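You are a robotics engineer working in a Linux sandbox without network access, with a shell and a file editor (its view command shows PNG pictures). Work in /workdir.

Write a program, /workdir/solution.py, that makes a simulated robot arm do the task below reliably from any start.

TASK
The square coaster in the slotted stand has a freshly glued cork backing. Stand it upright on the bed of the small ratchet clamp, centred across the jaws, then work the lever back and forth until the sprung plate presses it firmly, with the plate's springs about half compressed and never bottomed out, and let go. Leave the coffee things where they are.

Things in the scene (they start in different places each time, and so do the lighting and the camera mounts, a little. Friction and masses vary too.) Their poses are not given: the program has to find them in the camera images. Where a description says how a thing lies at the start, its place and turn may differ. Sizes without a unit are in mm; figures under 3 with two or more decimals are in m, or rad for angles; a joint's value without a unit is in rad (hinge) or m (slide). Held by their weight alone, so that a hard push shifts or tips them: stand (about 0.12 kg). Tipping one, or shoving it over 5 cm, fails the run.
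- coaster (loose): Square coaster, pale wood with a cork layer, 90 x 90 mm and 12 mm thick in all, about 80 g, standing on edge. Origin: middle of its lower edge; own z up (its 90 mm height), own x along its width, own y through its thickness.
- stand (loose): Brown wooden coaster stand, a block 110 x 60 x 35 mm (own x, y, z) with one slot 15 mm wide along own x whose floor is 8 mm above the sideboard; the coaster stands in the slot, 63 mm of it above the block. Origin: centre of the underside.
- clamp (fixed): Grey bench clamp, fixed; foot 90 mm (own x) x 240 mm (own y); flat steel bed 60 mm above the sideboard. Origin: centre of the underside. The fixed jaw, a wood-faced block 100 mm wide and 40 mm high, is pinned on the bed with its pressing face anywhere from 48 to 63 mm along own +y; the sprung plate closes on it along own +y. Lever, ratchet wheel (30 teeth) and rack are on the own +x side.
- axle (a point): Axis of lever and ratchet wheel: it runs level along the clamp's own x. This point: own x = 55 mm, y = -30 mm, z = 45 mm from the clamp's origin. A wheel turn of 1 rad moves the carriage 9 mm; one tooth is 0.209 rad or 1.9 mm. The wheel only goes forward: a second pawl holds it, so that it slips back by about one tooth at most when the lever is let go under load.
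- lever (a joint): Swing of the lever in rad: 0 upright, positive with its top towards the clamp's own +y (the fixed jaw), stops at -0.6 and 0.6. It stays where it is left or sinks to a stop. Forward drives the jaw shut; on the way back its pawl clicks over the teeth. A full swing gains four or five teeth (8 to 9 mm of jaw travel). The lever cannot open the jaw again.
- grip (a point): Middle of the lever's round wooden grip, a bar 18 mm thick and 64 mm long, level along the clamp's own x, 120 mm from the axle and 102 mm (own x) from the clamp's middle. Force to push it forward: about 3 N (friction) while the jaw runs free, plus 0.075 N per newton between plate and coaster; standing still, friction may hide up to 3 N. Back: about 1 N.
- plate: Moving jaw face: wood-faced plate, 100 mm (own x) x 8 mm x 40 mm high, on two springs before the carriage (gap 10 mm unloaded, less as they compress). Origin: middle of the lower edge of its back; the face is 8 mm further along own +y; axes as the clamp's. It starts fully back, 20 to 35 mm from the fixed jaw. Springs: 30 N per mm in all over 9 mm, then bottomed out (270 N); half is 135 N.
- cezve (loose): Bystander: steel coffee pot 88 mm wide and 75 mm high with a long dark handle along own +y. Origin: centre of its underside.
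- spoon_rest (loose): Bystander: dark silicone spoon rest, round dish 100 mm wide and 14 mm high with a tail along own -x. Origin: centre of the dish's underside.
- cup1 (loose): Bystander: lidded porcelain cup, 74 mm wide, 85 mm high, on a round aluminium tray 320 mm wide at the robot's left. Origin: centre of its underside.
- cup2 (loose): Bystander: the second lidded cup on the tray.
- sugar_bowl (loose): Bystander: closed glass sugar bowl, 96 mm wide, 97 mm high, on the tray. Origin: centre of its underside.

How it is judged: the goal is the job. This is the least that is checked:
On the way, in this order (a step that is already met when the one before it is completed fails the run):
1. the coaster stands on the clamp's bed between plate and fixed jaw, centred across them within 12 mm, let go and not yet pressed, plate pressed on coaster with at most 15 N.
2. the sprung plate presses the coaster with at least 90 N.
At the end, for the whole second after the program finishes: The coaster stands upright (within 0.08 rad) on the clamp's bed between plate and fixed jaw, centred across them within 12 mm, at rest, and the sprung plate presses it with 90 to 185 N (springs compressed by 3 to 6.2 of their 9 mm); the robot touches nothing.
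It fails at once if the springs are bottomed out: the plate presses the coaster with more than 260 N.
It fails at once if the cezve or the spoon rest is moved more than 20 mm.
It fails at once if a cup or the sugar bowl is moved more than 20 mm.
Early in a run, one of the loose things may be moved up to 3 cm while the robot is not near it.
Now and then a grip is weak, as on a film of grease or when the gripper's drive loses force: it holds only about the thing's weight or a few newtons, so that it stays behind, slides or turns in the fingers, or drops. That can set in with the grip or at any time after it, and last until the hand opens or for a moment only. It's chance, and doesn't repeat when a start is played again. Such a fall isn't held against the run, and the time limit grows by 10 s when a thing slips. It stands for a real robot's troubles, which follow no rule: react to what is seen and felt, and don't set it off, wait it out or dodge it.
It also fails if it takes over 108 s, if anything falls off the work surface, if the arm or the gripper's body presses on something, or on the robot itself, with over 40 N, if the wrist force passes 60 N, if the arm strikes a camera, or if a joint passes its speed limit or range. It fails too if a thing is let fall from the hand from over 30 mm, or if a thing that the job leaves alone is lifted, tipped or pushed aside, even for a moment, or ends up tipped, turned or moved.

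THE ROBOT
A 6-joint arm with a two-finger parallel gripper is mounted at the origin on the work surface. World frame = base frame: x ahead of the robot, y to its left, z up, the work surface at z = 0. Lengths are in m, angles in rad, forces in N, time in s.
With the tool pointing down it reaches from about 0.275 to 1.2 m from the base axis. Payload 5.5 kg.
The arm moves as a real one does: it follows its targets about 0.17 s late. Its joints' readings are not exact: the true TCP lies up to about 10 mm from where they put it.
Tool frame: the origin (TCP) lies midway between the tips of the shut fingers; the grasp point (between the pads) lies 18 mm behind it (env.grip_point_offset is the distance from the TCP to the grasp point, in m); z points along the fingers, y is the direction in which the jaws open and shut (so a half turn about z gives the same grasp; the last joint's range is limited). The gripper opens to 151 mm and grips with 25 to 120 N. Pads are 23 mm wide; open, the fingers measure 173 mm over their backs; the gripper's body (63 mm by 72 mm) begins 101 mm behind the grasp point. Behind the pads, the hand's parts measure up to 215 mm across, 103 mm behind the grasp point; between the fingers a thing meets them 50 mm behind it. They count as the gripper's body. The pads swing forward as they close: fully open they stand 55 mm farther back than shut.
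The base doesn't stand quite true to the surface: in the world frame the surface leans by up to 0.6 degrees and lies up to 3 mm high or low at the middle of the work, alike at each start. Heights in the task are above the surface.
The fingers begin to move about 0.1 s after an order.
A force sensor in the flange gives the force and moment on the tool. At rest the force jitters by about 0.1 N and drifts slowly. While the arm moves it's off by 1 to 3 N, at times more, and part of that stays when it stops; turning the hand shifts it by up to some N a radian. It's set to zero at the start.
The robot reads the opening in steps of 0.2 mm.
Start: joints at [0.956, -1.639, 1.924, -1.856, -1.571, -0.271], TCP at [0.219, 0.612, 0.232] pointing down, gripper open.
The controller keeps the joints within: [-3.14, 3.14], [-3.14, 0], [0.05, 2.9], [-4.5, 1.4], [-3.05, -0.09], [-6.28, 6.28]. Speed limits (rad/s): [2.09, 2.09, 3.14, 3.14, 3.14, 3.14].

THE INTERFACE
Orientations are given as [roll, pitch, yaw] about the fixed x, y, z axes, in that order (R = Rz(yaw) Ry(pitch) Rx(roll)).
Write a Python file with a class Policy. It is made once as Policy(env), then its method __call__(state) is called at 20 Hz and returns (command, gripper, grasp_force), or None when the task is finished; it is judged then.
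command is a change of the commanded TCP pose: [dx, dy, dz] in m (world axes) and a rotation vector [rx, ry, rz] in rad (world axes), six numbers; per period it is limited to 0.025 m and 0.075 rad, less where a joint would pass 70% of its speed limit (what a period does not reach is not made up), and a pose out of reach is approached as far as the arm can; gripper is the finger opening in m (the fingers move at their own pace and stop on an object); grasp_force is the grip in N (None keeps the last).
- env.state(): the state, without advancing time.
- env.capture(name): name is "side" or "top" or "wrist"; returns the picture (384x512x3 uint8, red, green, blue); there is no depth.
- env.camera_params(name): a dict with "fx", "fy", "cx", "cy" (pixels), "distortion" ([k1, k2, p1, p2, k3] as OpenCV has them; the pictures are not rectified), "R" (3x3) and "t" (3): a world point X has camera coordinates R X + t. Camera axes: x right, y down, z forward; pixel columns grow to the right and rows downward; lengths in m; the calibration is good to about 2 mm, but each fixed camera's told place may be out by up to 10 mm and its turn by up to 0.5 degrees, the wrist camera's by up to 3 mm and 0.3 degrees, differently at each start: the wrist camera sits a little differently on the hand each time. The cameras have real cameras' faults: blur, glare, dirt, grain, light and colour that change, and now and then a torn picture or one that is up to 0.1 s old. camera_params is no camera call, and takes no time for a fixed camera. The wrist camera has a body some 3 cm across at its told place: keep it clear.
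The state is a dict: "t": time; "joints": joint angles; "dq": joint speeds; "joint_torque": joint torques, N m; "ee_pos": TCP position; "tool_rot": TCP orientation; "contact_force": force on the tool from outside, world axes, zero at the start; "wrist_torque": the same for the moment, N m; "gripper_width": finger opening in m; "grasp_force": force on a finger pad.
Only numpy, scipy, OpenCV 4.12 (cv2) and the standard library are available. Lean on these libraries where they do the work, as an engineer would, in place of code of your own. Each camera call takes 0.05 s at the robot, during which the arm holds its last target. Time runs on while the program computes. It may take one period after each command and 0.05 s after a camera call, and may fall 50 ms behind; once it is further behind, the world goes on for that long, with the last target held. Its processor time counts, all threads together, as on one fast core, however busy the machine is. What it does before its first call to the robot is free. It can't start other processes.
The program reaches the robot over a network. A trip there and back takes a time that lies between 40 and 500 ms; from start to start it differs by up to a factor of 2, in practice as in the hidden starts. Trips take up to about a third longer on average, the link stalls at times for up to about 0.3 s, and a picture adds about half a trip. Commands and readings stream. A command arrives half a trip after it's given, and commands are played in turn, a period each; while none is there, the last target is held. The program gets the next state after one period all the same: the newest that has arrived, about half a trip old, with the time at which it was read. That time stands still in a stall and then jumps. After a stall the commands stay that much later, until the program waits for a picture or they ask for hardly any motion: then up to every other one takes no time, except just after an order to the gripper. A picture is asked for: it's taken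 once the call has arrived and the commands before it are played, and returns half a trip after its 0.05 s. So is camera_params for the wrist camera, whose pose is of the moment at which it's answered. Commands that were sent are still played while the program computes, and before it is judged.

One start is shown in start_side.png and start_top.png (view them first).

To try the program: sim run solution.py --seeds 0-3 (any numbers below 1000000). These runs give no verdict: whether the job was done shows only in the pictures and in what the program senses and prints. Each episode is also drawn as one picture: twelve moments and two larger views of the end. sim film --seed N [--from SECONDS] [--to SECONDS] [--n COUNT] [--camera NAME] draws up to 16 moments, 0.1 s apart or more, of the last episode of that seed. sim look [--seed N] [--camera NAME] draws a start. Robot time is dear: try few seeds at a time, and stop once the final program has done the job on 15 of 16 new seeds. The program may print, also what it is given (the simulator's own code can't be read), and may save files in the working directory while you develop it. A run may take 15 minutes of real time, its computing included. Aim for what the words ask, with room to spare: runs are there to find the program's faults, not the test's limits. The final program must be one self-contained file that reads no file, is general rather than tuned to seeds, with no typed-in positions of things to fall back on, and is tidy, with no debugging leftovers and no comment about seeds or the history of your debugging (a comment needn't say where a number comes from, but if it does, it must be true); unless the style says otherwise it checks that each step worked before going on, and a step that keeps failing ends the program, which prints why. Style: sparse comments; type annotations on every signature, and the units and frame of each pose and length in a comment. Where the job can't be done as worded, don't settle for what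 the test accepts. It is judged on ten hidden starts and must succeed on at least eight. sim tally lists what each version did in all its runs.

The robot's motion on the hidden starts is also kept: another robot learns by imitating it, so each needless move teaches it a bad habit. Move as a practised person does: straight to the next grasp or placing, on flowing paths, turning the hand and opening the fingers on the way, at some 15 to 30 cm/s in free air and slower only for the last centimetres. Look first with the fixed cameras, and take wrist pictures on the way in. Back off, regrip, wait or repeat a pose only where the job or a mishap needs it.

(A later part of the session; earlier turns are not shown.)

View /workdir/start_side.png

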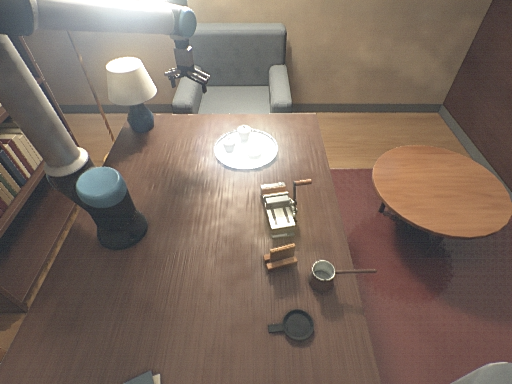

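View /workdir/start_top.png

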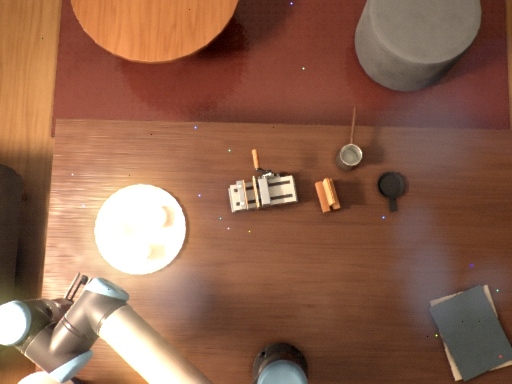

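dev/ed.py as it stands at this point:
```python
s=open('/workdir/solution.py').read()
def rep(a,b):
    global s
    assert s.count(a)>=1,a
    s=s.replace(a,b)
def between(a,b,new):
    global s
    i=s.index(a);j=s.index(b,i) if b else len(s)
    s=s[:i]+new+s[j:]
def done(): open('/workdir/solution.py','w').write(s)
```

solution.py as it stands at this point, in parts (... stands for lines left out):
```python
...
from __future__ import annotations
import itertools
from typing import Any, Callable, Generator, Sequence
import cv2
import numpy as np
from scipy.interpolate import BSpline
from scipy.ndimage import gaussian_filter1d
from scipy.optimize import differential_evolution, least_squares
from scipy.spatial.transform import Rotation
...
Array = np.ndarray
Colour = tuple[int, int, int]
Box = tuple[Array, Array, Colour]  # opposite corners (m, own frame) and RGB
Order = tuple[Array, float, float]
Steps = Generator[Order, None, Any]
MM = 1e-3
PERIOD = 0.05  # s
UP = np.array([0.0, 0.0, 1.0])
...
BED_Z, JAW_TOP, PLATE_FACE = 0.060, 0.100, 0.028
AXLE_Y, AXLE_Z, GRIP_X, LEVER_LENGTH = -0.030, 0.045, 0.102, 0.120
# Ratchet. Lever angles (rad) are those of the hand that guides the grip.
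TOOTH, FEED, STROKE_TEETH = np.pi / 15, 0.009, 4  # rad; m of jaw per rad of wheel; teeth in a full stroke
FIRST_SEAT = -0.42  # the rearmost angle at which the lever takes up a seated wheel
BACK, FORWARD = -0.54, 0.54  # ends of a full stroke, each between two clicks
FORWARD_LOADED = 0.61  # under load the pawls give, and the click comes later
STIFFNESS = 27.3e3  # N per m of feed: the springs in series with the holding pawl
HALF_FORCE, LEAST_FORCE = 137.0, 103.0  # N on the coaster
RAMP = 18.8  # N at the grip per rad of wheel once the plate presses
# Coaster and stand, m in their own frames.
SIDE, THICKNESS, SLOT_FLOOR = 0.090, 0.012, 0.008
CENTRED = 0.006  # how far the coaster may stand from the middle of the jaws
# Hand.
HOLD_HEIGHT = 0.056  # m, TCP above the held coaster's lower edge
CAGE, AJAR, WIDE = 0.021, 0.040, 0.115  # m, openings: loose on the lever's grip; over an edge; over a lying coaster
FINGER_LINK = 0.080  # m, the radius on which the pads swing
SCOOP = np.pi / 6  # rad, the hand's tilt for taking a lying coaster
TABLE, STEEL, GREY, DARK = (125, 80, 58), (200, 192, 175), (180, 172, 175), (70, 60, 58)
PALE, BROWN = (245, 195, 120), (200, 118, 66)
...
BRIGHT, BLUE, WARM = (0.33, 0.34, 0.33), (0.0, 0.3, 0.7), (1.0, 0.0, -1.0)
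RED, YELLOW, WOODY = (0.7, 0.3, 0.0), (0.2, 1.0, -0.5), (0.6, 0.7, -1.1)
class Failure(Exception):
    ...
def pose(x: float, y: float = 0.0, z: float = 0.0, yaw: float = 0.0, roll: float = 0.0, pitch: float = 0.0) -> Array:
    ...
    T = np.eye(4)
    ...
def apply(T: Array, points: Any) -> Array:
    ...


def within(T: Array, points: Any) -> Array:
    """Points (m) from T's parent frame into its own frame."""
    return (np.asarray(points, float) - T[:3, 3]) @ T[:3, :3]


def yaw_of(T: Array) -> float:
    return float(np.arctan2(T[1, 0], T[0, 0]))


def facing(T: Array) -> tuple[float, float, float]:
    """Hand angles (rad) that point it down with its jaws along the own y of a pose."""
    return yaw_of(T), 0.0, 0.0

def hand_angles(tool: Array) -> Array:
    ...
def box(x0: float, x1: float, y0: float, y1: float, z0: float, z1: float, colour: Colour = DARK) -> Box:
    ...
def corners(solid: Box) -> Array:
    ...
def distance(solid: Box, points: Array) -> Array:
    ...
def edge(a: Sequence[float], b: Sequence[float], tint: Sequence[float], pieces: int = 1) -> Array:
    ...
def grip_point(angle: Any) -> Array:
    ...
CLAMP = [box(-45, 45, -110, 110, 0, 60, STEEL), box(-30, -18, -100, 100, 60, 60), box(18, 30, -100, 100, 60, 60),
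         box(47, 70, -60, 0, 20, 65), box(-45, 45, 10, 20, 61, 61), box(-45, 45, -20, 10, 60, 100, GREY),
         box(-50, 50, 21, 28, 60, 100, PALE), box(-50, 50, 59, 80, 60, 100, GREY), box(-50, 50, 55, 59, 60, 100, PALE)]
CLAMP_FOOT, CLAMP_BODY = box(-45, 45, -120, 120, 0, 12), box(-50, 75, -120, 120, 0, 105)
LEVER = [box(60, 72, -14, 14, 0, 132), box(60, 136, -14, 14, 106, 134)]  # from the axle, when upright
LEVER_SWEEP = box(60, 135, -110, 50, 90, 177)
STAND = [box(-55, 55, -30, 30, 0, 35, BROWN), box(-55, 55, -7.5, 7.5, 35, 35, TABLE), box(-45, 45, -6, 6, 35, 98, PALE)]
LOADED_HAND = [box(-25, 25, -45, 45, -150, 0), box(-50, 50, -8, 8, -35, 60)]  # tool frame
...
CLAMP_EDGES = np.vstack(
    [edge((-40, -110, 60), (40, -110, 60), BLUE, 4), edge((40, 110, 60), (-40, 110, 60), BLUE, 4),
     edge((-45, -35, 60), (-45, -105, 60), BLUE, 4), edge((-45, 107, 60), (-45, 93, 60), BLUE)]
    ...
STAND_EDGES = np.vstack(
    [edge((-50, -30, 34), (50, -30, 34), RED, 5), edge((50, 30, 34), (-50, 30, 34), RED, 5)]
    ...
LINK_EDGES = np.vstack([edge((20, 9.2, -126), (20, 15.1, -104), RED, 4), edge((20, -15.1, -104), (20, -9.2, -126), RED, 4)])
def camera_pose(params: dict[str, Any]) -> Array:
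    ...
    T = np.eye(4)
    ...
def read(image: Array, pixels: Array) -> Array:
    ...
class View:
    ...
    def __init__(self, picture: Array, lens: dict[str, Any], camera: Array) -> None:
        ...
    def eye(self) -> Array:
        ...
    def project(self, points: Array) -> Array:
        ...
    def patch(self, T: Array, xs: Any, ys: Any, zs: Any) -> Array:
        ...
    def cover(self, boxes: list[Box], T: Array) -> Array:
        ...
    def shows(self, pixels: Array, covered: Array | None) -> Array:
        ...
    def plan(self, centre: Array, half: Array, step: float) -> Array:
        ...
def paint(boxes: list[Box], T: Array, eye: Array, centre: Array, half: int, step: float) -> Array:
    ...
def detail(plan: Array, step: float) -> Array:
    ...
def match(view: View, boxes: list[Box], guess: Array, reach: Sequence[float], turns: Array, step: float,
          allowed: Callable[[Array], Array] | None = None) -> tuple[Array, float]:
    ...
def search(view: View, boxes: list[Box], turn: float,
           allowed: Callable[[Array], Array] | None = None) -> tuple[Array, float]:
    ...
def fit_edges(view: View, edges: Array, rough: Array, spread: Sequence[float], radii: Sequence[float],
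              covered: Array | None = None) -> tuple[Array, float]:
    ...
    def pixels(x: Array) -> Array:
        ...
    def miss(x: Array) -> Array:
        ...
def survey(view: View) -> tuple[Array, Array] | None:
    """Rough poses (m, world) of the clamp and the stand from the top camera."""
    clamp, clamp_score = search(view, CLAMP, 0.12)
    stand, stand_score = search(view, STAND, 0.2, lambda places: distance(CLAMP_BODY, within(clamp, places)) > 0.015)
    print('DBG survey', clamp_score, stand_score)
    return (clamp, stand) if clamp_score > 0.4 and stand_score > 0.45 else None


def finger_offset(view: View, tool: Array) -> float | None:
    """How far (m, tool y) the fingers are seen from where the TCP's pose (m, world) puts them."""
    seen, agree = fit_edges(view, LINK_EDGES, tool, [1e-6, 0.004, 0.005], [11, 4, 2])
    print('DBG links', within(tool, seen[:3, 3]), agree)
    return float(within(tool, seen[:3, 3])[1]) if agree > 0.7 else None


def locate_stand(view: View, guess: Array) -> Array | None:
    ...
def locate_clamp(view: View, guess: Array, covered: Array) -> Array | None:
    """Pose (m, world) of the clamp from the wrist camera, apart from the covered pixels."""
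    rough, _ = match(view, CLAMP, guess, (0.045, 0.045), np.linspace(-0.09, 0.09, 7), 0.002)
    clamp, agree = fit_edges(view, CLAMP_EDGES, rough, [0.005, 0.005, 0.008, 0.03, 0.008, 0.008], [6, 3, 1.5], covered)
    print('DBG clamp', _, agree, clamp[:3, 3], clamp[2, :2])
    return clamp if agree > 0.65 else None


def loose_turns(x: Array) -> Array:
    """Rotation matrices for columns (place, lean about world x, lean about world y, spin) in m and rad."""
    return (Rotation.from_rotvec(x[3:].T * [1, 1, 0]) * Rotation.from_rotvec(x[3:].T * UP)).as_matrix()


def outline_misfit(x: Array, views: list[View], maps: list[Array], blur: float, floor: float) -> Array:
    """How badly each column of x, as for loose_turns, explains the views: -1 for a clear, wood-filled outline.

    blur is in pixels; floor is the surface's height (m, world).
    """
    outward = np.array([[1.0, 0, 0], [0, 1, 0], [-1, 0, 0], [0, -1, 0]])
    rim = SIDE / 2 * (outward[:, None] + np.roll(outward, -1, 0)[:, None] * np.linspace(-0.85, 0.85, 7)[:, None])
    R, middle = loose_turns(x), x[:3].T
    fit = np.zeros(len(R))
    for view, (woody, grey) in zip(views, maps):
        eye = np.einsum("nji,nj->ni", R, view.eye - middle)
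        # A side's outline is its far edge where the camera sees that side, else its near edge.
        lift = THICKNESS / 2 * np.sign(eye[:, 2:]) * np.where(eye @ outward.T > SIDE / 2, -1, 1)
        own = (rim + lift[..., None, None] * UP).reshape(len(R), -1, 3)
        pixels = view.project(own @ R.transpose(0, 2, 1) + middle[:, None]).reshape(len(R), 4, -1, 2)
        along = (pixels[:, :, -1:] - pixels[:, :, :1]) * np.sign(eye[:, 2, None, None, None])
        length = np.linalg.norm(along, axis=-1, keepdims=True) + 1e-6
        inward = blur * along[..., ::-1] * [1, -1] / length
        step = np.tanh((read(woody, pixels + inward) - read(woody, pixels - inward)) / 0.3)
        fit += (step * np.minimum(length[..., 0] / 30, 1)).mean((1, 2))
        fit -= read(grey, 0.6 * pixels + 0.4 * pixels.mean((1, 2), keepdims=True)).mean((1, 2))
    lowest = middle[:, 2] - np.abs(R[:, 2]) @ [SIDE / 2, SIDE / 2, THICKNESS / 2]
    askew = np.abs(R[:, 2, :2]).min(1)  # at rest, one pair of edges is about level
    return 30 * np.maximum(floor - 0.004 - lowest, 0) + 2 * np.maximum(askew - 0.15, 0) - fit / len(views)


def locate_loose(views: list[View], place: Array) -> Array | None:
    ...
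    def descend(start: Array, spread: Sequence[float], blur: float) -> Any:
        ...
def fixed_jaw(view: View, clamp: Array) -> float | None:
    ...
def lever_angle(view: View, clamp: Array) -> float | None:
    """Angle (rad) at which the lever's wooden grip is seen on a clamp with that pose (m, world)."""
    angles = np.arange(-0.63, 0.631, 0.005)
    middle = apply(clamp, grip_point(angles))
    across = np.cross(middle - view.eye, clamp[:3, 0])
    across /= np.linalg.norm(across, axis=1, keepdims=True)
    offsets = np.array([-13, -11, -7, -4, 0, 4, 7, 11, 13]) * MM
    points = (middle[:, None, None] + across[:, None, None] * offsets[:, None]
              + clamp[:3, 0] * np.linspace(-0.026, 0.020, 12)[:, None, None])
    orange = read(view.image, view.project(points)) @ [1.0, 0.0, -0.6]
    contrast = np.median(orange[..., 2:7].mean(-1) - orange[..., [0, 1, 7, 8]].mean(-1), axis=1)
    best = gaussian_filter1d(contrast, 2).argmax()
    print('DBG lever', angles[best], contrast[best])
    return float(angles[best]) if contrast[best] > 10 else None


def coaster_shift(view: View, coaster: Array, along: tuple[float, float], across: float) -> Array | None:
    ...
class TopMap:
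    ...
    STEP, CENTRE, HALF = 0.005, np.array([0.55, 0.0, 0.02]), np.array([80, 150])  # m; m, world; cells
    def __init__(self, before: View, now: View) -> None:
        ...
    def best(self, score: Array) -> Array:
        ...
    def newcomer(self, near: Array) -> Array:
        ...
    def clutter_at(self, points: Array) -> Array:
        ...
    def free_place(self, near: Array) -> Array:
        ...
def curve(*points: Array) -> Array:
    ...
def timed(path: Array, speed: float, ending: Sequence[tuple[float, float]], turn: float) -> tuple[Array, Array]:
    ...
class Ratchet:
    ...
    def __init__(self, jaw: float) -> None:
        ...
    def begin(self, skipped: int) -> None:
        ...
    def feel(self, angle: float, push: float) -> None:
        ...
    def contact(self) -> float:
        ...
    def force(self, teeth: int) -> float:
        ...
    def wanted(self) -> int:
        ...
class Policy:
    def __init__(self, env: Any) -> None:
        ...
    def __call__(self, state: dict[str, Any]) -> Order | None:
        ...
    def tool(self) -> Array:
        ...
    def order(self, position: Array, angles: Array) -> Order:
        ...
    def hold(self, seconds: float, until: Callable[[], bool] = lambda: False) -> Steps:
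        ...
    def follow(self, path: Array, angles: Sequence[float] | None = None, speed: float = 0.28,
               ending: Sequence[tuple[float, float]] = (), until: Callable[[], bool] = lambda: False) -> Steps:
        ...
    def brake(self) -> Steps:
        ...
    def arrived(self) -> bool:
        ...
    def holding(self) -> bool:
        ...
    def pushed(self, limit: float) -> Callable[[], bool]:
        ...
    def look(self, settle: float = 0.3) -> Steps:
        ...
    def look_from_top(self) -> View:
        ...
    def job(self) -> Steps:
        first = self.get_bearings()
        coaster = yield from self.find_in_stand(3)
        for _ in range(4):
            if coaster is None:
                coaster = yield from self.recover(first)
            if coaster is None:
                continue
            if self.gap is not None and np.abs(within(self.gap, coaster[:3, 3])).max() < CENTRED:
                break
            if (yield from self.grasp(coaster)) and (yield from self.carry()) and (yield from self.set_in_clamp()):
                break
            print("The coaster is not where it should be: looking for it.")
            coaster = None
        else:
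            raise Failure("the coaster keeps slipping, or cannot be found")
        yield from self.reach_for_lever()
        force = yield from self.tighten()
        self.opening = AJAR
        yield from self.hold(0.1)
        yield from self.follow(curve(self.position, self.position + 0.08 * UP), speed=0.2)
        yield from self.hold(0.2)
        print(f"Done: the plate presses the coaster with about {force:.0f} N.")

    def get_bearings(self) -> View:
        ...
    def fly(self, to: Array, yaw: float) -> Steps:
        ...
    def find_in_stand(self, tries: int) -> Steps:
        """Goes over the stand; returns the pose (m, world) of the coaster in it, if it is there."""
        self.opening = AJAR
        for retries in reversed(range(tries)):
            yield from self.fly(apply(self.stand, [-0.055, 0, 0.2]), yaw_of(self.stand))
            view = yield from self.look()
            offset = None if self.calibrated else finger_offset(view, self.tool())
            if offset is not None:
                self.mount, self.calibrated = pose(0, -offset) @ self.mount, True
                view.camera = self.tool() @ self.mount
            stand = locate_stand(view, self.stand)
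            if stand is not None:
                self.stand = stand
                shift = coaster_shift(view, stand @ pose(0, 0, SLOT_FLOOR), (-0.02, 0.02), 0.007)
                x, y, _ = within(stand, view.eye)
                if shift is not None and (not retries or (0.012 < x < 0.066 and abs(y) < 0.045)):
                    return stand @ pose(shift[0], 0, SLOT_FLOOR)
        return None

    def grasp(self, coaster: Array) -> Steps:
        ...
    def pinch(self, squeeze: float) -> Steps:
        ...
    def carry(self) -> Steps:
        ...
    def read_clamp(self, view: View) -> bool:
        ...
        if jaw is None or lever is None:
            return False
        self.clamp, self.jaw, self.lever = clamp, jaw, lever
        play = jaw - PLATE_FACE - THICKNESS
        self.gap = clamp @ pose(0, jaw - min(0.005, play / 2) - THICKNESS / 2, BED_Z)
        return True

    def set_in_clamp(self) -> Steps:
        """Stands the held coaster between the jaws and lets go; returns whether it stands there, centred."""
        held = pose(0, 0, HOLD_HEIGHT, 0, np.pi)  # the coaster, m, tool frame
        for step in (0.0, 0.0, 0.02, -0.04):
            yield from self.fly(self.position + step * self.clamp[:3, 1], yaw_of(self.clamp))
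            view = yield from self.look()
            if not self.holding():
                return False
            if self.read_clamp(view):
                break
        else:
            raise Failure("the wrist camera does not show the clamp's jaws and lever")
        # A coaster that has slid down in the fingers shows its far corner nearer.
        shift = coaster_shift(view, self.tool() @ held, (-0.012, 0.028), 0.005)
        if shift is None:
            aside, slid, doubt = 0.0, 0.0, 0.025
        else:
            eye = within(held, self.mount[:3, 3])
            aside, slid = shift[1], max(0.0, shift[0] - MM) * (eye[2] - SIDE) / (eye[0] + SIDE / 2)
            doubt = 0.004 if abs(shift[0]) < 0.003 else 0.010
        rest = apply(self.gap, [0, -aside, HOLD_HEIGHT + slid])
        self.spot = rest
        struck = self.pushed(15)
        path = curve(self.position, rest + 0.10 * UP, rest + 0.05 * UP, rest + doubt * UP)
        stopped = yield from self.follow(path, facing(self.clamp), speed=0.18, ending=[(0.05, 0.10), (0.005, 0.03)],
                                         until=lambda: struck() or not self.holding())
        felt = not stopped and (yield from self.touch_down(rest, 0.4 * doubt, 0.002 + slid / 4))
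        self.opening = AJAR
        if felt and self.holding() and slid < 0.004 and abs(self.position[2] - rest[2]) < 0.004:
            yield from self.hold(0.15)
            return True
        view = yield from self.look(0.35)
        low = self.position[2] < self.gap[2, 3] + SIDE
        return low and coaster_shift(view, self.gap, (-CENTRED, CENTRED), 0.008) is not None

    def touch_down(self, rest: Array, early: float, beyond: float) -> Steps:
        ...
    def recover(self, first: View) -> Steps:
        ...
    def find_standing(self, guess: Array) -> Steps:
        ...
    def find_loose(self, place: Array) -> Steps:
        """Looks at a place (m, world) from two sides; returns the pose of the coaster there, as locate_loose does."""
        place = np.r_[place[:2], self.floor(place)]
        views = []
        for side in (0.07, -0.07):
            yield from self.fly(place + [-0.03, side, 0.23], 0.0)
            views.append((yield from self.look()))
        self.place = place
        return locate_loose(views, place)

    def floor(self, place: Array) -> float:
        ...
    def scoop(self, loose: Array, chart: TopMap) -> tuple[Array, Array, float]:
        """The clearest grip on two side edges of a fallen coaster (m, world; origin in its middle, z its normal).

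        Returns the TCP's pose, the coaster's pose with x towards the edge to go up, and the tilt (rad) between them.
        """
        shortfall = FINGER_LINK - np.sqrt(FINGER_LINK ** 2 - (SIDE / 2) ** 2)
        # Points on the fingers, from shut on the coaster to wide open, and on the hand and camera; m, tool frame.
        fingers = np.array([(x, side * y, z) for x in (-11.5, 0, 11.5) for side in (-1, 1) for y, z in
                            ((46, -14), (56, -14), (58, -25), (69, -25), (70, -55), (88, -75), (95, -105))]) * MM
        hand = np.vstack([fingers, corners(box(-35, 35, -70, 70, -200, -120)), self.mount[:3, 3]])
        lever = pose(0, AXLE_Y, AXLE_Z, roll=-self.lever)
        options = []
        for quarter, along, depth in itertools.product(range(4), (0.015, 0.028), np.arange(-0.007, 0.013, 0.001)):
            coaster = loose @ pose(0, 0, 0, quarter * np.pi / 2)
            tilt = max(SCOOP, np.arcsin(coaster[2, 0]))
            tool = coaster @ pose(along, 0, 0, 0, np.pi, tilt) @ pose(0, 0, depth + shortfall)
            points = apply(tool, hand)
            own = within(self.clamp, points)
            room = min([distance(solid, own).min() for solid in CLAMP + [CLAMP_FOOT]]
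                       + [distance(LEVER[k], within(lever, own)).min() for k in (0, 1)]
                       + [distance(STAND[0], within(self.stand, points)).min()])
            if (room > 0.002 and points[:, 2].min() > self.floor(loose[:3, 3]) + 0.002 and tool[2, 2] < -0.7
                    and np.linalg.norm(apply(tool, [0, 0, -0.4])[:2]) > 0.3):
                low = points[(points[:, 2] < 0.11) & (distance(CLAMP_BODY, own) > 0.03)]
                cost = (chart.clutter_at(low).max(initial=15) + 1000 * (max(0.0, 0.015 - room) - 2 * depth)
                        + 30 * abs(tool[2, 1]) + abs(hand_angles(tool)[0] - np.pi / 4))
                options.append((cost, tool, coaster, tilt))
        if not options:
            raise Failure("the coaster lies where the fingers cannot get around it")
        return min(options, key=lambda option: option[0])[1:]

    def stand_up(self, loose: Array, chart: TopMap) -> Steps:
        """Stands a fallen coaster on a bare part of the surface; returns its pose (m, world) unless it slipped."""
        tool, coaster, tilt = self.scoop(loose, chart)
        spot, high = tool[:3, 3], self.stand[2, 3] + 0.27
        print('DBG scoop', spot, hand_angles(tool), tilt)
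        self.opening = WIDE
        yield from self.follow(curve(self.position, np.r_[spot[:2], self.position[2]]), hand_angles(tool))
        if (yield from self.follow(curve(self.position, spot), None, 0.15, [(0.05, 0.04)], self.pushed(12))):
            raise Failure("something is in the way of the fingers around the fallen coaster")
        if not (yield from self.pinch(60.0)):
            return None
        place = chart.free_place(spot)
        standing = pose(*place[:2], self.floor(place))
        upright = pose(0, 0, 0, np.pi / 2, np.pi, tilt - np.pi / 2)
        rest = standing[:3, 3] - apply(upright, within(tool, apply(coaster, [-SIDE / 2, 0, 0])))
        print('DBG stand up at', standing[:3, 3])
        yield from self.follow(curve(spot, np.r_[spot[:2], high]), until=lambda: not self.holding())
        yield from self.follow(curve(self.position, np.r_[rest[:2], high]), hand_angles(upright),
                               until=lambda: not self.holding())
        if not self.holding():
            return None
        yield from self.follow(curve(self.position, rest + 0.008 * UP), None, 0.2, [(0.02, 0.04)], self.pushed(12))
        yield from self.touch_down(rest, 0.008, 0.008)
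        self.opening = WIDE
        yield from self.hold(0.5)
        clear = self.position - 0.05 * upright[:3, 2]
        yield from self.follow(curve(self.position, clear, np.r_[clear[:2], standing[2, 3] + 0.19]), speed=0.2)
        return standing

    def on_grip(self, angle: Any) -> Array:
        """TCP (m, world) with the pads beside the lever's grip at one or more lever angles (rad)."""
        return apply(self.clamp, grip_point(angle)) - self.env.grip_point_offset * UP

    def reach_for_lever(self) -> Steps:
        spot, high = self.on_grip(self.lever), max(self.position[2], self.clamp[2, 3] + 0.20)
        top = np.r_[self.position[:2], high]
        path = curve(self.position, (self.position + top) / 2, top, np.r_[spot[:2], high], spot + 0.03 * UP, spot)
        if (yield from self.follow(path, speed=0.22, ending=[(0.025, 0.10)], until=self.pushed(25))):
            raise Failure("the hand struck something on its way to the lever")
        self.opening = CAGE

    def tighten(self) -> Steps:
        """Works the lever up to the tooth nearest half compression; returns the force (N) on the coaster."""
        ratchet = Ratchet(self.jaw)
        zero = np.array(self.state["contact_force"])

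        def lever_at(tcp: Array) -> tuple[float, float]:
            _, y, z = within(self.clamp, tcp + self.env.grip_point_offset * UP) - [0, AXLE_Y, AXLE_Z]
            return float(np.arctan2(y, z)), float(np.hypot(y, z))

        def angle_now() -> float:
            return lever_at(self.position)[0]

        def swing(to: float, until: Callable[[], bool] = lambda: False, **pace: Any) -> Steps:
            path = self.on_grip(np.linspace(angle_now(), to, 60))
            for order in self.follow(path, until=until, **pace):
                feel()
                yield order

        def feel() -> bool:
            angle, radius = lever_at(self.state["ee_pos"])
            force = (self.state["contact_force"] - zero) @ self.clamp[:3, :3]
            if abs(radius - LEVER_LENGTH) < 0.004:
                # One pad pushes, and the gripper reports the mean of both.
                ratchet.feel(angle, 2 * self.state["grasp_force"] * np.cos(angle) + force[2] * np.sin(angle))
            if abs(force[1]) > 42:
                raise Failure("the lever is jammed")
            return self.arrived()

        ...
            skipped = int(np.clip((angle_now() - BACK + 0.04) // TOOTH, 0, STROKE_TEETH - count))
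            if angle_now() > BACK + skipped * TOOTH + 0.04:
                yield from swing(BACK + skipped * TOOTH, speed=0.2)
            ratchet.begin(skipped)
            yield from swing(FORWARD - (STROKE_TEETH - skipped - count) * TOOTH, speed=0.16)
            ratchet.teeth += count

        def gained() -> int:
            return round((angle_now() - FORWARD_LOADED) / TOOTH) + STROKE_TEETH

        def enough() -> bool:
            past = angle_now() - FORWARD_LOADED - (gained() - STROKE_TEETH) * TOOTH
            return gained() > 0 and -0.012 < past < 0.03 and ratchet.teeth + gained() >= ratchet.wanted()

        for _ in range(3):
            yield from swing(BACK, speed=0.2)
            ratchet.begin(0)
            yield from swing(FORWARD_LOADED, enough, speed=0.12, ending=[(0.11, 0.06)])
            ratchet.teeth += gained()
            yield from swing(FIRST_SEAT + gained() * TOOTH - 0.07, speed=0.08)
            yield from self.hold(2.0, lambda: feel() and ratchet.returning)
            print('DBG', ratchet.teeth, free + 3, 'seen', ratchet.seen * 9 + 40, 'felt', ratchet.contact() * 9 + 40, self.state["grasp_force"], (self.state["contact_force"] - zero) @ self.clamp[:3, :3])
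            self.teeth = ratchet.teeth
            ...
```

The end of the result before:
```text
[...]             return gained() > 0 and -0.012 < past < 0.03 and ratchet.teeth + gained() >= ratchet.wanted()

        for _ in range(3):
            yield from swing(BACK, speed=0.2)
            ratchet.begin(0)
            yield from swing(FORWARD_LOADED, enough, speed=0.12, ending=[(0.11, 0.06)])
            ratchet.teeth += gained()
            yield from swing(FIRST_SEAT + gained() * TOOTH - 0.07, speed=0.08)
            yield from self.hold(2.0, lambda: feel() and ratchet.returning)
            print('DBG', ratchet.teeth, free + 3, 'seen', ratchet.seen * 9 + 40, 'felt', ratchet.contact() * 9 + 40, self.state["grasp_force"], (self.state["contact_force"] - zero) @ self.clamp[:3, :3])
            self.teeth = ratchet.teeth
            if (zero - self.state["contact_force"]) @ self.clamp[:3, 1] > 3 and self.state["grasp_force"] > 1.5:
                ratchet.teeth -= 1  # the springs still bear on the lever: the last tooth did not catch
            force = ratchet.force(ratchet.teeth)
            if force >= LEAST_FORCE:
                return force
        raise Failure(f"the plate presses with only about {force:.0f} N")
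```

```bash
cd /workdir; python3 - <<'E'
import sys;sys.path.insert(0,'dev')
import ed,re
from ed import *
rep("def set_in_clamp(self) -> Steps:","def set_in_clamp(self, retries: int = 2) -> Steps:")
between("            aside, slid = shift[1], max","        rest = apply(self.gap",'''            aside, nearer = shift[1], shift[0] - MM  # its rounded corner alone accounts for a millimetre
            doubt = 0.004 if abs(nearer) < 0.0025 else 0.010
            slid = 0.0 if -0.004 < nearer < 0 else nearer * (eye[2] - SIDE) / (eye[0] + SIDE / 2)
''')
rep("        felt = not stopped and (yield from self.touch_down(rest, 0.4 * doubt, 0.002 + slid / 4))",'''        if stopped and self.holding() and self.state["ee_pos"][2] > rest[2] + 0.02:
            if not retries:
                raise Failure("the coaster keeps catching above the bed")
            return (yield from self.carry()) and (yield from self.set_in_clamp(retries - 1))
        felt = not stopped and (yield from self.touch_down(rest, 0.4 * doubt, 0.002 + abs(slid) / 4))''')
rep("self.holding() and slid < 0.004 and","self.holding() and abs(slid) < 0.004 and")
rep('''        self.opening = AJAR
        yield from self.hold(0.1)
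''','''        self.opening = WIDE
        yield from self.hold(0.1)
''')
rep('''        print(f"Done: the plate''','''        if force > MOST_FORCE:
            raise Failure(f"the plate presses with about {force:.0f} N, and the lever cannot ease it")
        print(f"Done: the plate''')
rep("HALF_FORCE, LEAST_FORCE = 137.0, 103.0","LEAST_FORCE, HALF_FORCE, MOST_FORCE = 103.0, 137.0, 180.0")
rep("    return float(angles[best]) if contrast","    return float(np.clip(angles[best], -0.6, 0.6)) if contrast")
rep("maps: list[Array], blur","maps: list[tuple[Array, Array]], blur")
rep("def yaw_of(T: Array) -> float:\n",'def yaw_of(T: Array) -> float:\n    """Heading (rad) of a pose\'s own x in its parent frame."""\n')
rep("-> tuple[float, float]:\n            _, y, z",'-> tuple[float, float]:\n            """Angle (rad) and distance (m) from the axle of the pads, for a TCP (m, world)."""\n            _, y, z')
rep("        def feel() -> bool:\n",'        def feel() -> bool:\n            """Passes the newest reading on; returns whether the arm has caught up with its orders."""\n')
rep("**pace: Any) -> Steps:\n",'**pace: Any) -> Steps:\n            """Guides the grip along its arc to a lever angle (rad)."""\n')
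rep("        def gained() -> int:\n",'        def gained() -> int:\n            """Teeth taken so far in a loaded stroke."""\n')
rep("        def enough() -> bool:\n",'        def enough() -> bool:\n            """Whether the lever is just past the click of the wanted tooth."""\n')
rep("    def reach_for_lever(self) -> Steps:\n",'    def reach_for_lever(self) -> Steps:\n        """Puts the pads loosely on either side of the grip, so that it can turn between them."""\n')
rep("[distance(LEVER[k], within(lever, own)).min() for k in (0, 1)]","[distance(solid, within(lever, own)).min() for solid in LEVER]")
rep("    rough, _ = match(view, CLAMP, guess, (0.045","    rough, _ = match(view, CLAMP, guess, (0.045")
rep("        held = pose(0, 0, HOLD_HEIGHT, 0, np.pi)","        held = pose(0, 0, HOLD_HEIGHT, roll=np.pi)")
rep("        # A coaster that has slid down in the fingers shows its far corner nearer.\n","        # A coaster that has slid down in the fingers shows its far corner nearer. Lengths in m, coaster frame.\n")
rep("            if abs(force[1]) > 42:","            if abs(force[1]) > 42:")
ed.s=''.join(l for l in ed.s.splitlines(True) if "print('DBG" not in l and l.strip() not in ('self.spot = rest','self.place = place','self.teeth = ratchet.teeth'))
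done()
E
awk 'length>120{print FILENAME": "FNR": "length}' solution.py; sed -n '140,475p' solution.py
```

```bash
cd /workdir; sed -n '/def follow/,/def carry/p' solution.py
```

```text
solution.py: 151: 124
solution.py: 363: 123
solution.py: 462: 126
     edge((-45, -35, 60), (-45, -105, 60), BLUE, 4), edge((-45, 107, 60), (-45, 93, 60), BLUE)]
    + [edge((x - 6, -97, 60), (x - 6, -35, 60), BRIGHT, 3) for x in (-24, 24)]
    + [edge((x + 6, -35, 60), (x + 6, -97, 60), BRIGHT, 3) for x in (-24, 24)]
    + [edge((x + 4, -100, 60), (x - 4, -100, 60), BRIGHT) for x in (-24, 24)]
    + [edge((x - 4, 100, 60), (x + 4, 100, 60), BRIGHT) for x in (-24, 24)])
# The outline of the stand's top.
STAND_EDGES = np.vstack(
    [edge((-50, -30, 34), (50, -30, 34), RED, 5), edge((50, 30, 34), (-50, 30, 34), RED, 5)]
    + [edge((55, y - 8, 34), (55, y + 8, 34), RED, 2) for y in (-19, 19)]
    + [edge((-55, y + 8, 34), (-55, y - 8, 34), RED, 2) for y in (-19, 19)])
# The insides of the fingers' dark links at the opening AJAR, tool frame.
LINK_EDGES = np.vstack([edge((20, 9.2, -126), (20, 15.1, -104), RED, 4), edge((20, -15.1, -104), (20, -9.2, -126), RED, 4)])


# ---------------------------------------------------------------- vision

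def camera_pose(params: dict[str, Any]) -> Array:
    """Pose of the camera's frame (m, world)."""
    T = np.eye(4)
    T[:3, :3], T[:3, 3] = params["R"], params["t"]
    return np.linalg.inv(T)


def read(image: Array, pixels: Array) -> Array:
    """An image's values at an array of pixels."""
    at = pixels.reshape(len(pixels), -1, 2).astype(np.float32)
    values = cv2.remap(image, at, None, cv2.INTER_LINEAR, borderMode=cv2.BORDER_REPLICATE)
    return values.reshape(pixels.shape[:-1] + image.shape[2:])


class View:
    """An undistorted picture and the pose (m, world) of the camera that took it."""

    def __init__(self, picture: Array, lens: dict[str, Any], camera: Array) -> None:
        self.K = np.array([[lens["fx"], 0, lens["cx"]], [0, lens["fy"], lens["cy"]], [0, 0, 1.0]])
        self.image = cv2.undistort(picture, self.K, np.asarray(lens["distortion"], float)).astype(np.float32)
        self.camera = camera

    @property
    def eye(self) -> Array:
        """Place of the camera (m, world)."""
        return self.camera[:3, 3]

    def project(self, points: Array) -> Array:
        """Pixels of points (m, world)."""
        rays = within(self.camera, points) @ self.K.T
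        return rays[..., :2] / rays[..., 2:]

    def patch(self, T: Array, xs: Any, ys: Any, zs: Any) -> Array:
        """Colours on a flat grid (m, in the frame of the pose T); one of xs, ys and zs is a single number."""
        return read(self.image, self.project(apply(T, np.stack(np.meshgrid(xs, ys, zs, indexing="ij"), -1).squeeze())))

    def cover(self, boxes: list[Box], T: Array) -> Array:
        """Mask of the pixels hidden by boxes at the pose T (m, world)."""
        mask = np.zeros(self.image.shape[:2], np.uint8)
        for solid in boxes:
            cv2.fillConvexPoly(mask, cv2.convexHull(self.project(apply(T, corners(solid))).astype(np.int32)), 1)
        return mask

    def shows(self, pixels: Array, covered: Array | None) -> Array:
        """Which pixels lie within the picture and outside the covered mask."""
        last = np.array(self.image.shape[1::-1]) - 1
        at = np.clip(np.round(pixels), 0, last).astype(int)
        inside = np.minimum(at, last - at).min(-1) > 6
        return inside if covered is None else inside & (covered[at[..., 1], at[..., 0]] == 0)

    def plan(self, centre: Array, half: Array, step: float) -> Array:
        """The picture laid on the level plane through centre (m, world), in cells of step (m), half to each side."""
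        cells = np.c_[[step, 0, 0], [0, step, 0], centre - np.r_[half * step, 0] - self.eye]
        blur = max(0.5, 0.4 * step * self.K[0, 0] / (self.eye[2] - centre[2]))
        return cv2.warpPerspective(cv2.GaussianBlur(self.image, (0, 0), blur), self.K @ self.camera[:3, :3].T @ cells,
                                   tuple(int(n) for n in 2 * half + 1), flags=cv2.INTER_LINEAR | cv2.WARP_INVERSE_MAP,
                                   borderMode=cv2.BORDER_REPLICATE)


def paint(boxes: list[Box], T: Array, eye: Array, centre: Array, half: int, step: float) -> Array:
    """Boxes at the pose T as View.plan would show them from eye (all m, world)."""
    size = 2 * half + 1
    canvas = np.full((2 * size, 2 * size, 3), TABLE, np.uint8)
    for solid in boxes:
        rays = apply(T, corners(solid)) - eye
        flat = eye + rays * (centre[2] - eye[2]) / rays[:, 2:]
        cells = np.round(16 * (2 * ((flat - centre)[:, :2] / step + half) + 0.5)).astype(np.int32)
        for points, light in ((cells, 0.7), (cells[1::2], 1.0)):
            cv2.fillConvexPoly(canvas, cv2.convexHull(points.copy()), [light * c for c in solid[2]], shift=4)
    return cv2.resize(canvas, (size, size), interpolation=cv2.INTER_AREA).astype(np.float32)


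def detail(plan: Array, step: float) -> Array:
    """Local contrast of brightness and of warmth, which outlasts glare, in a plan with cells of step (m)."""
    both = cv2.transform(plan, np.array([BRIGHT, 0.7 * np.array(WARM)]))
    return both - cv2.GaussianBlur(both, (0, 0), 0.02 / step)


def match(view: View, boxes: list[Box], guess: Array, reach: Sequence[float], turns: Array, step: float,
          allowed: Callable[[Array], Array] | None = None) -> tuple[Array, float]:
    """Best level pose (m, world) of the boxes, and its correlation.

    Tries the guess shifted within reach (m, world x and y) by step (m) and turned by each of turns (rad).
    """
    centre = guess[:3, 3]
    extent = np.abs(np.vstack([corners(solid) for solid in boxes]))
    level = centre + UP * extent[:, 2].max() / 2
    half = int((np.hypot(*extent[:, :2].T).max() + 0.012) / step)
    span = np.ceil(np.array(reach) / step).astype(int)
    plan = detail(view.plan(level, span + half, step), step)
    places = centre + step * np.stack(np.meshgrid(*(np.arange(-n, n + 1) for n in span), 0), -1)[:, :, 0]
    mask = True if allowed is None else allowed(places)
    best = (guess, -1.0)
    for yaw in yaw_of(guess) + turns:
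        model = detail(paint(boxes, pose(*centre, yaw), view.eye, level, half, step), step)
        _, score, _, (column, row) = cv2.minMaxLoc(cv2.matchTemplate(plan, model, cv2.TM_CCOEFF_NORMED) * mask)
        if score > best[1]:
            best = (pose(*places[row, column], yaw), score)
    return best


def search(view: View, boxes: list[Box], turn: float,
           allowed: Callable[[Array], Array] | None = None) -> tuple[Array, float]:
    """Like match, over all of the surface before the robot, in coarse turns (rad) and then finely."""
    rough, _ = match(view, boxes, pose(0.55), (0.30, 0.55), np.arange(-np.pi / 2, np.pi / 2, turn), 0.005, allowed)
    return match(view, boxes, rough, (0.02, 0.02), np.linspace(-turn, turn, 9), 0.0025)


def fit_edges(view: View, edges: Array, rough: Array, spread: Sequence[float], radii: Sequence[float],
              covered: Array | None = None) -> tuple[Array, float]:
    """Refines a rough pose (m, world) until the edges lie on the picture's; also returns the share that agree.

    spread is how far each argument of pose() may be out; radii (pixels) are those of the successive searches.
    """
    def pixels(x: Array) -> Array:
        return view.project(apply(rough @ pose(*x * spread), edges[:, :6].reshape(-1, 2, 3)))

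    def miss(x: Array) -> Array:
        return ((pixels(x).mean(1) - middle) * left).sum(1) - shift

    x = np.zeros(len(spread))
    for radius in radii:
        ends = pixels(x)
        along, middle = ends[:, 1] - ends[:, 0], ends.mean(1)
        left = np.c_[along[:, 1], -along[:, 0]] / np.linalg.norm(along, axis=1, keepdims=True)
        offsets = np.arange(-radius - 2, radius + 2.1, 0.25)
        spots = middle[:, None] + along[:, None] * np.linspace(-0.45, 0.45, 8)[:, None]
        colours = read(view.image, spots[:, :, None] + left[:, None, None] * offsets[:, None]).mean(1)
        slope = 4 * gaussian_filter1d(np.einsum("nkc,nc->nk", colours, edges[:, 6:]), 2.5, order=1)
        peak = slope[:, 8:-8].argmax(1) + 8
        before, top, after = (slope[np.arange(len(edges)), peak + k] for k in (-1, 0, 1))
        shift = offsets[peak] + 0.125 * np.clip((after - before) / np.maximum(2 * top - before - after, 1e-6), -1, 1)
        usable = (top > 2) & (top >= before) & (top >= after) & view.shows(ends, covered).all(1)
        weight = usable * np.clip(top / 10, 0, 1)
        x = least_squares(lambda x: np.r_[weight * miss(x), 0.3 * x], x, loss="soft_l1" if radius > 2 else "cauchy",
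                          f_scale=0.5, max_nfev=8).x
    return rough @ pose(*x * spread), float(np.mean(usable & (np.abs(miss(x)) < 1.0)))


def survey(view: View) -> tuple[Array, Array] | None:
    """Rough poses (m, world) of the clamp and the stand from the top camera."""
    clamp, clamp_score = search(view, CLAMP, 0.12)
    stand, stand_score = search(view, STAND, 0.2, lambda places: distance(CLAMP_BODY, within(clamp, places)) > 0.015)
    return (clamp, stand) if clamp_score > 0.4 and stand_score > 0.45 else None


def finger_offset(view: View, tool: Array) -> float | None:
    """How far (m, tool y) the fingers are seen from where the TCP's pose (m, world) puts them."""
    seen, agree = fit_edges(view, LINK_EDGES, tool, [1e-6, 0.004, 0.005], [11, 4, 2])
    return float(within(tool, seen[:3, 3])[1]) if agree > 0.7 else None


def locate_stand(view: View, guess: Array) -> Array | None:
    """Pose (m, world) of the stand from the wrist camera; exact only as seen from straight above it."""
    rough, score = match(view, STAND, guess, (0.065, 0.065), np.linspace(-0.3, 0.3, 11), 0.002)
    stand, agree = fit_edges(view, STAND_EDGES, rough, [0.005, 0.005, 0.008, 0.05], [5, 3, 1.5],
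                             view.cover([box(-50, 50, -8, 8, 35, 100)], rough))
    return stand if score > 0.3 and agree > 0.5 else None


def locate_clamp(view: View, guess: Array, covered: Array) -> Array | None:
    """Pose (m, world) of the clamp from the wrist camera, apart from the covered pixels."""
    rough, _ = match(view, CLAMP, guess, (0.045, 0.045), np.linspace(-0.09, 0.09, 7), 0.002)
    clamp, agree = fit_edges(view, CLAMP_EDGES, rough, [0.005, 0.005, 0.008, 0.03, 0.008, 0.008], [6, 3, 1.5], covered)
    return clamp if agree > 0.65 else None


def loose_turns(x: Array) -> Array:
    """Rotation matrices for columns (place, lean about world x, lean about world y, spin) in m and rad."""
    return (Rotation.from_rotvec(x[3:].T * [1, 1, 0]) * Rotation.from_rotvec(x[3:].T * UP)).as_matrix()


def outline_misfit(x: Array, views: list[View], maps: list[tuple[Array, Array]], blur: float, floor: float) -> Array:
    """How badly each column of x, as for loose_turns, explains the views: -1 for a clear, wood-filled outline.

    blur is in pixels; floor is the surface's height (m, world).
    """
    outward = np.array([[1.0, 0, 0], [0, 1, 0], [-1, 0, 0], [0, -1, 0]])
    rim = SIDE / 2 * (outward[:, None] + np.roll(outward, -1, 0)[:, None] * np.linspace(-0.85, 0.85, 7)[:, None])
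    R, middle = loose_turns(x), x[:3].T
    fit = np.zeros(len(R))
    for view, (woody, grey) in zip(views, maps):
        eye = np.einsum("nji,nj->ni", R, view.eye - middle)
        # A side's outline is its far edge where the camera sees that side, else its near edge.
        lift = THICKNESS / 2 * np.sign(eye[:, 2:]) * np.where(eye @ outward.T > SIDE / 2, -1, 1)
        own = (rim + lift[..., None, None] * UP).reshape(len(R), -1, 3)
        pixels = view.project(own @ R.transpose(0, 2, 1) + middle[:, None]).reshape(len(R), 4, -1, 2)
        along = (pixels[:, :, -1:] - pixels[:, :, :1]) * np.sign(eye[:, 2, None, None, None])
        length = np.linalg.norm(along, axis=-1, keepdims=True) + 1e-6
        inward = blur * along[..., ::-1] * [1, -1] / length
        step = np.tanh((read(woody, pixels + inward) - read(woody, pixels - inward)) / 0.3)
        fit += (step * np.minimum(length[..., 0] / 30, 1)).mean((1, 2))
        fit -= read(grey, 0.6 * pixels + 0.4 * pixels.mean((1, 2), keepdims=True)).mean((1, 2))
    lowest = middle[:, 2] - np.abs(R[:, 2]) @ [SIDE / 2, SIDE / 2, THICKNESS / 2]
    askew = np.abs(R[:, 2, :2]).min(1)  # at rest, one pair of edges is about level
    return 30 * np.maximum(floor - 0.004 - lowest, 0) + 2 * np.maximum(askew - 0.15, 0) - fit / len(views)


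def locate_loose(views: list[View], place: Array) -> Array | None:
    """Pose (m, world) of a coaster that rests any way up near a place on the surface (m, world).

    The pose has its origin in the coaster's middle and z along its upward normal.
    """
    def descend(start: Array, spread: Sequence[float], blur: float) -> Any:
        images = [cv2.GaussianBlur(view.image, (0, 0), blur / 2) for view in views]
        maps = [(np.log(np.maximum(image @ np.float32(WOODY), 0) + 20),
                 np.clip(2 - 12 * (image @ np.float32(WARM)) / (image[..., 0] + 1), 0, 1)) for image in images]
        return differential_evolution(outline_misfit, np.c_[start - spread, start + spread], (views, maps, blur, place[2]),
                                      "rand1bin", maxiter=70, popsize=25, tol=0.0005, mutation=(0.3, 0.7),
                                      recombination=0.9, rng=0, polish=False, updating="deferred", vectorized=True)

    results = []
    for height, lean in itertools.product((0.03, 0.10), ((0, 0), (1.2, 0), (-1.2, 0), (0, 1.2), (0, -1.2))):
        rough = descend(np.r_[place + height * UP, lean, 0], [0.05, 0.05, 0.04, 0.7, 0.7, 0.9], 5.0)
        if rough.fun < -0.4:
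            results.append(descend(rough.x, [0.008, 0.008, 0.015, 0.25, 0.25, 0.1], 1.5))
            if results[-1].fun < -0.85:
                break
    best = min(results, key=lambda result: result.fun, default=None)
    if best is None or best.fun > -0.45:
        return None
    loose = pose(*best.x[:3])
    loose[:3, :3] = loose_turns(best.x[:, None])[0]
    return loose if loose[2, 2] > 0 else loose @ pose(0, roll=np.pi)


def fixed_jaw(view: View, clamp: Array) -> float | None:
    """The fixed jaw's face (m, own y) on a clamp with that pose (m, world), by the dark crease behind its wood."""
    wood = 0.0047  # m from the face to the crease
    ys = np.arange(0.046, 0.075, 0.1 * MM)
    colours = view.patch(clamp, np.linspace(-0.025, 0.043, 50), ys, JAW_TOP).mean(0)
    light, warmth = colours @ BRIGHT, colours @ WARM
    depth = np.minimum(np.roll(light, 25), np.roll(light, -25)) - light
    depth *= np.roll(warmth, 30) - np.roll(warmth, -45) > 8
    best = depth[50:-50].argmax() + 50
    darkest = best - 10 + gaussian_filter1d(light, 3)[best - 10:best + 11].argmin()
    return float(ys[darkest] - wood) if depth[best] > 8 else None


def lever_angle(view: View, clamp: Array) -> float | None:
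    """Angle (rad) at which the lever's wooden grip is seen on a clamp with that pose (m, world)."""
    angles = np.arange(-0.63, 0.631, 0.005)
    middle = apply(clamp, grip_point(angles))
    across = np.cross(middle - view.eye, clamp[:3, 0])
    across /= np.linalg.norm(across, axis=1, keepdims=True)
    offsets = np.array([-13, -11, -7, -4, 0, 4, 7, 11, 13]) * MM
    points = (middle[:, None, None] + across[:, None, None] * offsets[:, None]
              + clamp[:3, 0] * np.linspace(-0.026, 0.020, 12)[:, None, None])
    orange = read(view.image, view.project(points)) @ [1.0, 0.0, -0.6]
    contrast = np.median(orange[..., 2:7].mean(-1) - orange[..., [0, 1, 7, 8]].mean(-1), axis=1)
    best = gaussian_filter1d(contrast, 2).argmax()
    return float(np.clip(angles[best], -0.6, 0.6)) if contrast[best] > 10 else None


def coaster_shift(view: View, coaster: Array, along: tuple[float, float], across: float) -> Array | None:
    """How far (m, own x and y) the far end of a standing coaster's top is seen from where its pose puts it.

    Looks at shifts in the range along (m, own x) and up to across (m, own y) each way.
    """
    cell = 0.5 * MM
    xs = np.arange(round(along[0] / cell) - 16, round(along[1] / cell) + 17) * cell
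    ys = np.arange(-round(across / cell) - 22, round(across / cell) + 23) * cell
    yellow = np.log(np.maximum(view.patch(coaster, xs - SIDE / 2, ys, SIDE - MM) @ YELLOW, 0) + 10)
    strip, flank = cv2.blur(yellow, (19, 1)), cv2.blur(yellow, (5, 1))
    # The end is a step along the top, and just inside it the top is lighter than on either side.
    step = gaussian_filter1d(strip, 2, axis=0, order=1) * 5
    ridge = np.roll(cv2.blur(strip - (np.roll(flank, 18, 1) + np.roll(flank, -18, 1)) / 2, (1, 9)), -8, 0)
    score = np.minimum(step, 2 * ridge)[16:-16, 22:-22]
    row, column = np.unravel_index(score.argmax(), score.shape)
    return np.array([xs[row + 16], ys[column + 22]]) if score.max() > 0.12 else None


class TopMap:
    """What stands out from the surface in the top camera's picture, and what has changed since an earlier one."""

    STEP, CENTRE, HALF = 0.005, np.array([0.55, 0.0, 0.02]), np.array([80, 150])  # m; m, world; cells

    def __init__(self, before: View, now: View) -> None:
        old, new = (view.plan(self.CENTRE, self.HALF, self.STEP) for view in (before, now))
        ratio = cv2.GaussianBlur(np.log((new + 30) / (old + 30)), (0, 0), 1)
        ratio -= np.median(ratio, axis=(0, 1))
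        # A new shadow only darkens; the coaster lightens the surface, and tints the clamp.
        self.change = np.maximum(ratio @ BRIGHT, 0) + np.maximum(ratio @ WARM, 0)
        self.clutter = np.linalg.norm(detail(cv2.medianBlur(old, 3), self.STEP), axis=-1)
        cells = np.stack(np.meshgrid(*(np.arange(-n, n + 1) for n in self.HALF), 0), -1)[:, :, 0]
        self.places = self.CENTRE * [1, 1, 0] + self.STEP * cells  # m, world

    def best(self, score: Array) -> Array:
        """The place (m, world) with the highest score."""
        return self.places.reshape(-1, 3)[score.argmax()]

    def newcomer(self, near: Array) -> Array:
        """Place (m, world) within reach of a point (m, world) where a coaster-sized patch has changed most."""
        handy = (np.linalg.norm((self.places - near)[..., :2], axis=-1) < 0.25) & (self.places[..., 0] > 0.33)
        return self.best(cv2.GaussianBlur(np.minimum(self.change, 0.4), (0, 0), 6) * handy)

    def clutter_at(self, points: Array) -> Array:
        """How much stands out within 2 cm of each of the points (m, world)."""
        cells = np.clip(np.round((points - self.CENTRE)[:, :2] / self.STEP) + self.HALF, 0, 2 * self.HALF).astype(int)
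        return cv2.dilate(self.clutter, np.ones((9, 9)))[cells[:, 1], cells[:, 0]]

    def free_place(self, near: Array) -> Array:
        """A bare place (m, world) near a point, with room on its -y side for the hand to lie low."""
        around = cv2.dilate(self.clutter, np.ones((76, 45)), anchor=(22, 58))
        reach = np.linalg.norm(self.places, axis=-1)
        handy = (self.places[..., 0] > 0.36) & (reach < 0.75) & (self.places[..., 1] > -0.45)
        return self.best(np.where(handy, -np.maximum(around, 12) - 10 * np.linalg.norm(self.places - near, axis=-1), -np.inf))


# ---------------------------------------------------------------- paths

def curve(*points: Array) -> Array:
    """Smooth path from the first point to the last that rounds off those between (m, world)."""
    degree = min(2, len(points) - 1)
    knots = np.r_[np.zeros(degree), np.linspace(0, 1, len(points) - degree + 1), np.ones(degree)]
    return BSpline(knots, np.array(points), degree)(np.linspace(0, 1, 200))


def timed(path: Array, speed: float, ending: Sequence[tuple[float, float]], turn: float) -> tuple[Array, Array]:
    """Points (m, world) of a path a period apart, from rest to rest, and the share of a turn (rad) made at each.
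```

```text
    def follow(self, path: Array, angles: Sequence[float] | None = None, speed: float = 0.28,
               ending: Sequence[tuple[float, float]] = (), until: Callable[[], bool] = lambda: False) -> Steps:
        """Moves the TCP along a path (m, world), turning to angles on the way; returns whether until cut it short."""
        start = self.angles
        turn = np.zeros(3) if angles is None else angles - start
        points, turned = timed(path, speed, ending, np.linalg.norm(turn))
        for point, share in zip(points, turned):
            if until():
                yield from self.brake()
                return True
            self.stride = point - self.position
            yield self.order(point, start + share * turn)
        return False

    def brake(self) -> Steps:
        """Runs the last stride out instead of stopping dead."""
        while np.linalg.norm(self.stride) > 0.004:
            self.stride = self.stride * (1 - 0.004 / np.linalg.norm(self.stride))
            yield self.order(self.position + self.stride, self.angles)
        self.stride = np.zeros(3)

    def arrived(self) -> bool:
        return bool(np.linalg.norm(self.state["ee_pos"] - self.position) < 0.001)

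    def holding(self) -> bool:
        return self.state["gripper_width"] > THICKNESS / 2

    def pushed(self, limit: float) -> Callable[[], bool]:
        """A test for an upward force that has grown by limit (N) from now."""
        start = self.state["contact_force"][2]
        return lambda: self.state["contact_force"][2] - start > limit

    def look(self, settle: float = 0.3) -> Steps:
        """Takes a wrist picture once the arm has had settle seconds to come to rest; returns the View."""
        yield from self.hold(settle)
        picture = self.env.capture("wrist")
        self.state = self.env.state()
        return View(picture, self.lens, self.tool() @ self.mount)

    def look_from_top(self) -> View:
        params = self.env.camera_params("top")
        return View(self.env.capture("top"), params, camera_pose(params))

    def job(self) -> Steps:
        first = self.get_bearings()
        coaster = yield from self.find_in_stand(3)
        for _ in range(4):
            if coaster is None:
                coaster = yield from self.recover(first)
            if coaster is None:
                continue
            if self.gap is not None and np.abs(within(self.gap, coaster[:3, 3])).max() < CENTRED:
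                break
            if (yield from self.grasp(coaster)) and (yield from self.carry()) and (yield from self.set_in_clamp()):
                break
            print("The coaster is not where it should be: looking for it.")
            coaster = None
        else:
            raise Failure("the coaster keeps slipping, or cannot be found")
        yield from self.reach_for_lever()
        force = yield from self.tighten()
        self.opening = WIDE
        yield from self.hold(0.1)
        yield from self.follow(curve(self.position, self.position + 0.08 * UP), speed=0.2)
        yield from self.hold(0.2)
        if force > MOST_FORCE:
            raise Failure(f"the plate presses with about {force:.0f} N, and the lever cannot ease it")
        print(f"Done: the plate presses the coaster with about {force:.0f} N.")

    def get_bearings(self) -> View:
        """Finds the clamp and the stand roughly; returns the top camera's view."""
        self.lens = self.env.camera_params("wrist")
        self.mount = np.linalg.inv(self.tool()) @ camera_pose(self.lens)
        for _ in range(4):
            view = self.look_from_top()
            found = survey(view)
            if found is not None:
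                self.clamp, self.stand = found
                self.lever = lever_angle(view, self.clamp) or 0.0
                return view
        raise Failure("the top camera does not show the clamp and the stand")

    def fly(self, to: Array, yaw: float) -> Steps:
        """Goes in a low arc to a point (m, world) above everything, turning to a yaw (rad)."""
        if np.linalg.norm(to - self.position) > 0.01:
            line = np.linspace(self.position, to)[:, :2]
            nearest = line[np.linalg.norm(line, axis=1).argmin()]
            bulge = 2 * nearest * max(0.0, 0.36 / np.linalg.norm(nearest) - 1)  # keeps the hand off the shoulder
            via = np.r_[line.mean(0) + bulge, max(self.position[2], to[2]) + 0.02]
            yield from self.follow(curve(self.position, via, to), (yaw, 0, 0))

    def find_in_stand(self, tries: int) -> Steps:
        """Goes over the stand; returns the pose (m, world) of the coaster in it, if it is there."""
        self.opening = AJAR
        for retries in reversed(range(tries)):
            yield from self.fly(apply(self.stand, [-0.055, 0, 0.2]), yaw_of(self.stand))
            view = yield from self.look()
            offset = None if self.calibrated else finger_offset(view, self.tool())
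            if offset is not None:
                self.mount, self.calibrated = pose(0, -offset) @ self.mount, True
                view.camera = self.tool() @ self.mount
            stand = locate_stand(view, self.stand)
            if stand is not None:
                self.stand = stand
                shift = coaster_shift(view, stand @ pose(0, 0, SLOT_FLOOR), (-0.02, 0.02), 0.007)
                x, y, _ = within(stand, view.eye)
                if shift is not None and (not retries or (0.012 < x < 0.066 and abs(y) < 0.045)):
                    return stand @ pose(shift[0], 0, SLOT_FLOOR)
        return None

    def grasp(self, coaster: Array) -> Steps:
        """Takes a standing coaster with that pose (m, world) by its upper edge; returns whether it is held."""
        spot = apply(coaster, [0, 0, HOLD_HEIGHT])
        above = min(0.09, self.position[2] - spot[2])
        yield from self.follow(curve(self.position, spot + above * UP, spot + 0.45 * above * UP, spot), facing(coaster),
                               speed=0.22, ending=[(0.015, 0.08)])
        return (yield from self.pinch(25.0))

    def pinch(self, squeeze: float) -> Steps:
        """Closes the fingers with squeeze (N), again if the grip feels weak; returns whether the coaster is held."""
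        opening, self.squeeze = self.opening, squeeze
        for retries in (2, 1, 0):
            self.opening = 0.0
            firm = yield from self.hold(1.2, lambda: self.state["grasp_force"] > 0.7 * squeeze)
            if firm or not self.holding() or not retries:
                break
            print("The grip is weak: gripping again.")
            self.opening = opening
            yield from self.hold(0.4)
        return self.holding()

    def carry(self) -> Steps:
```

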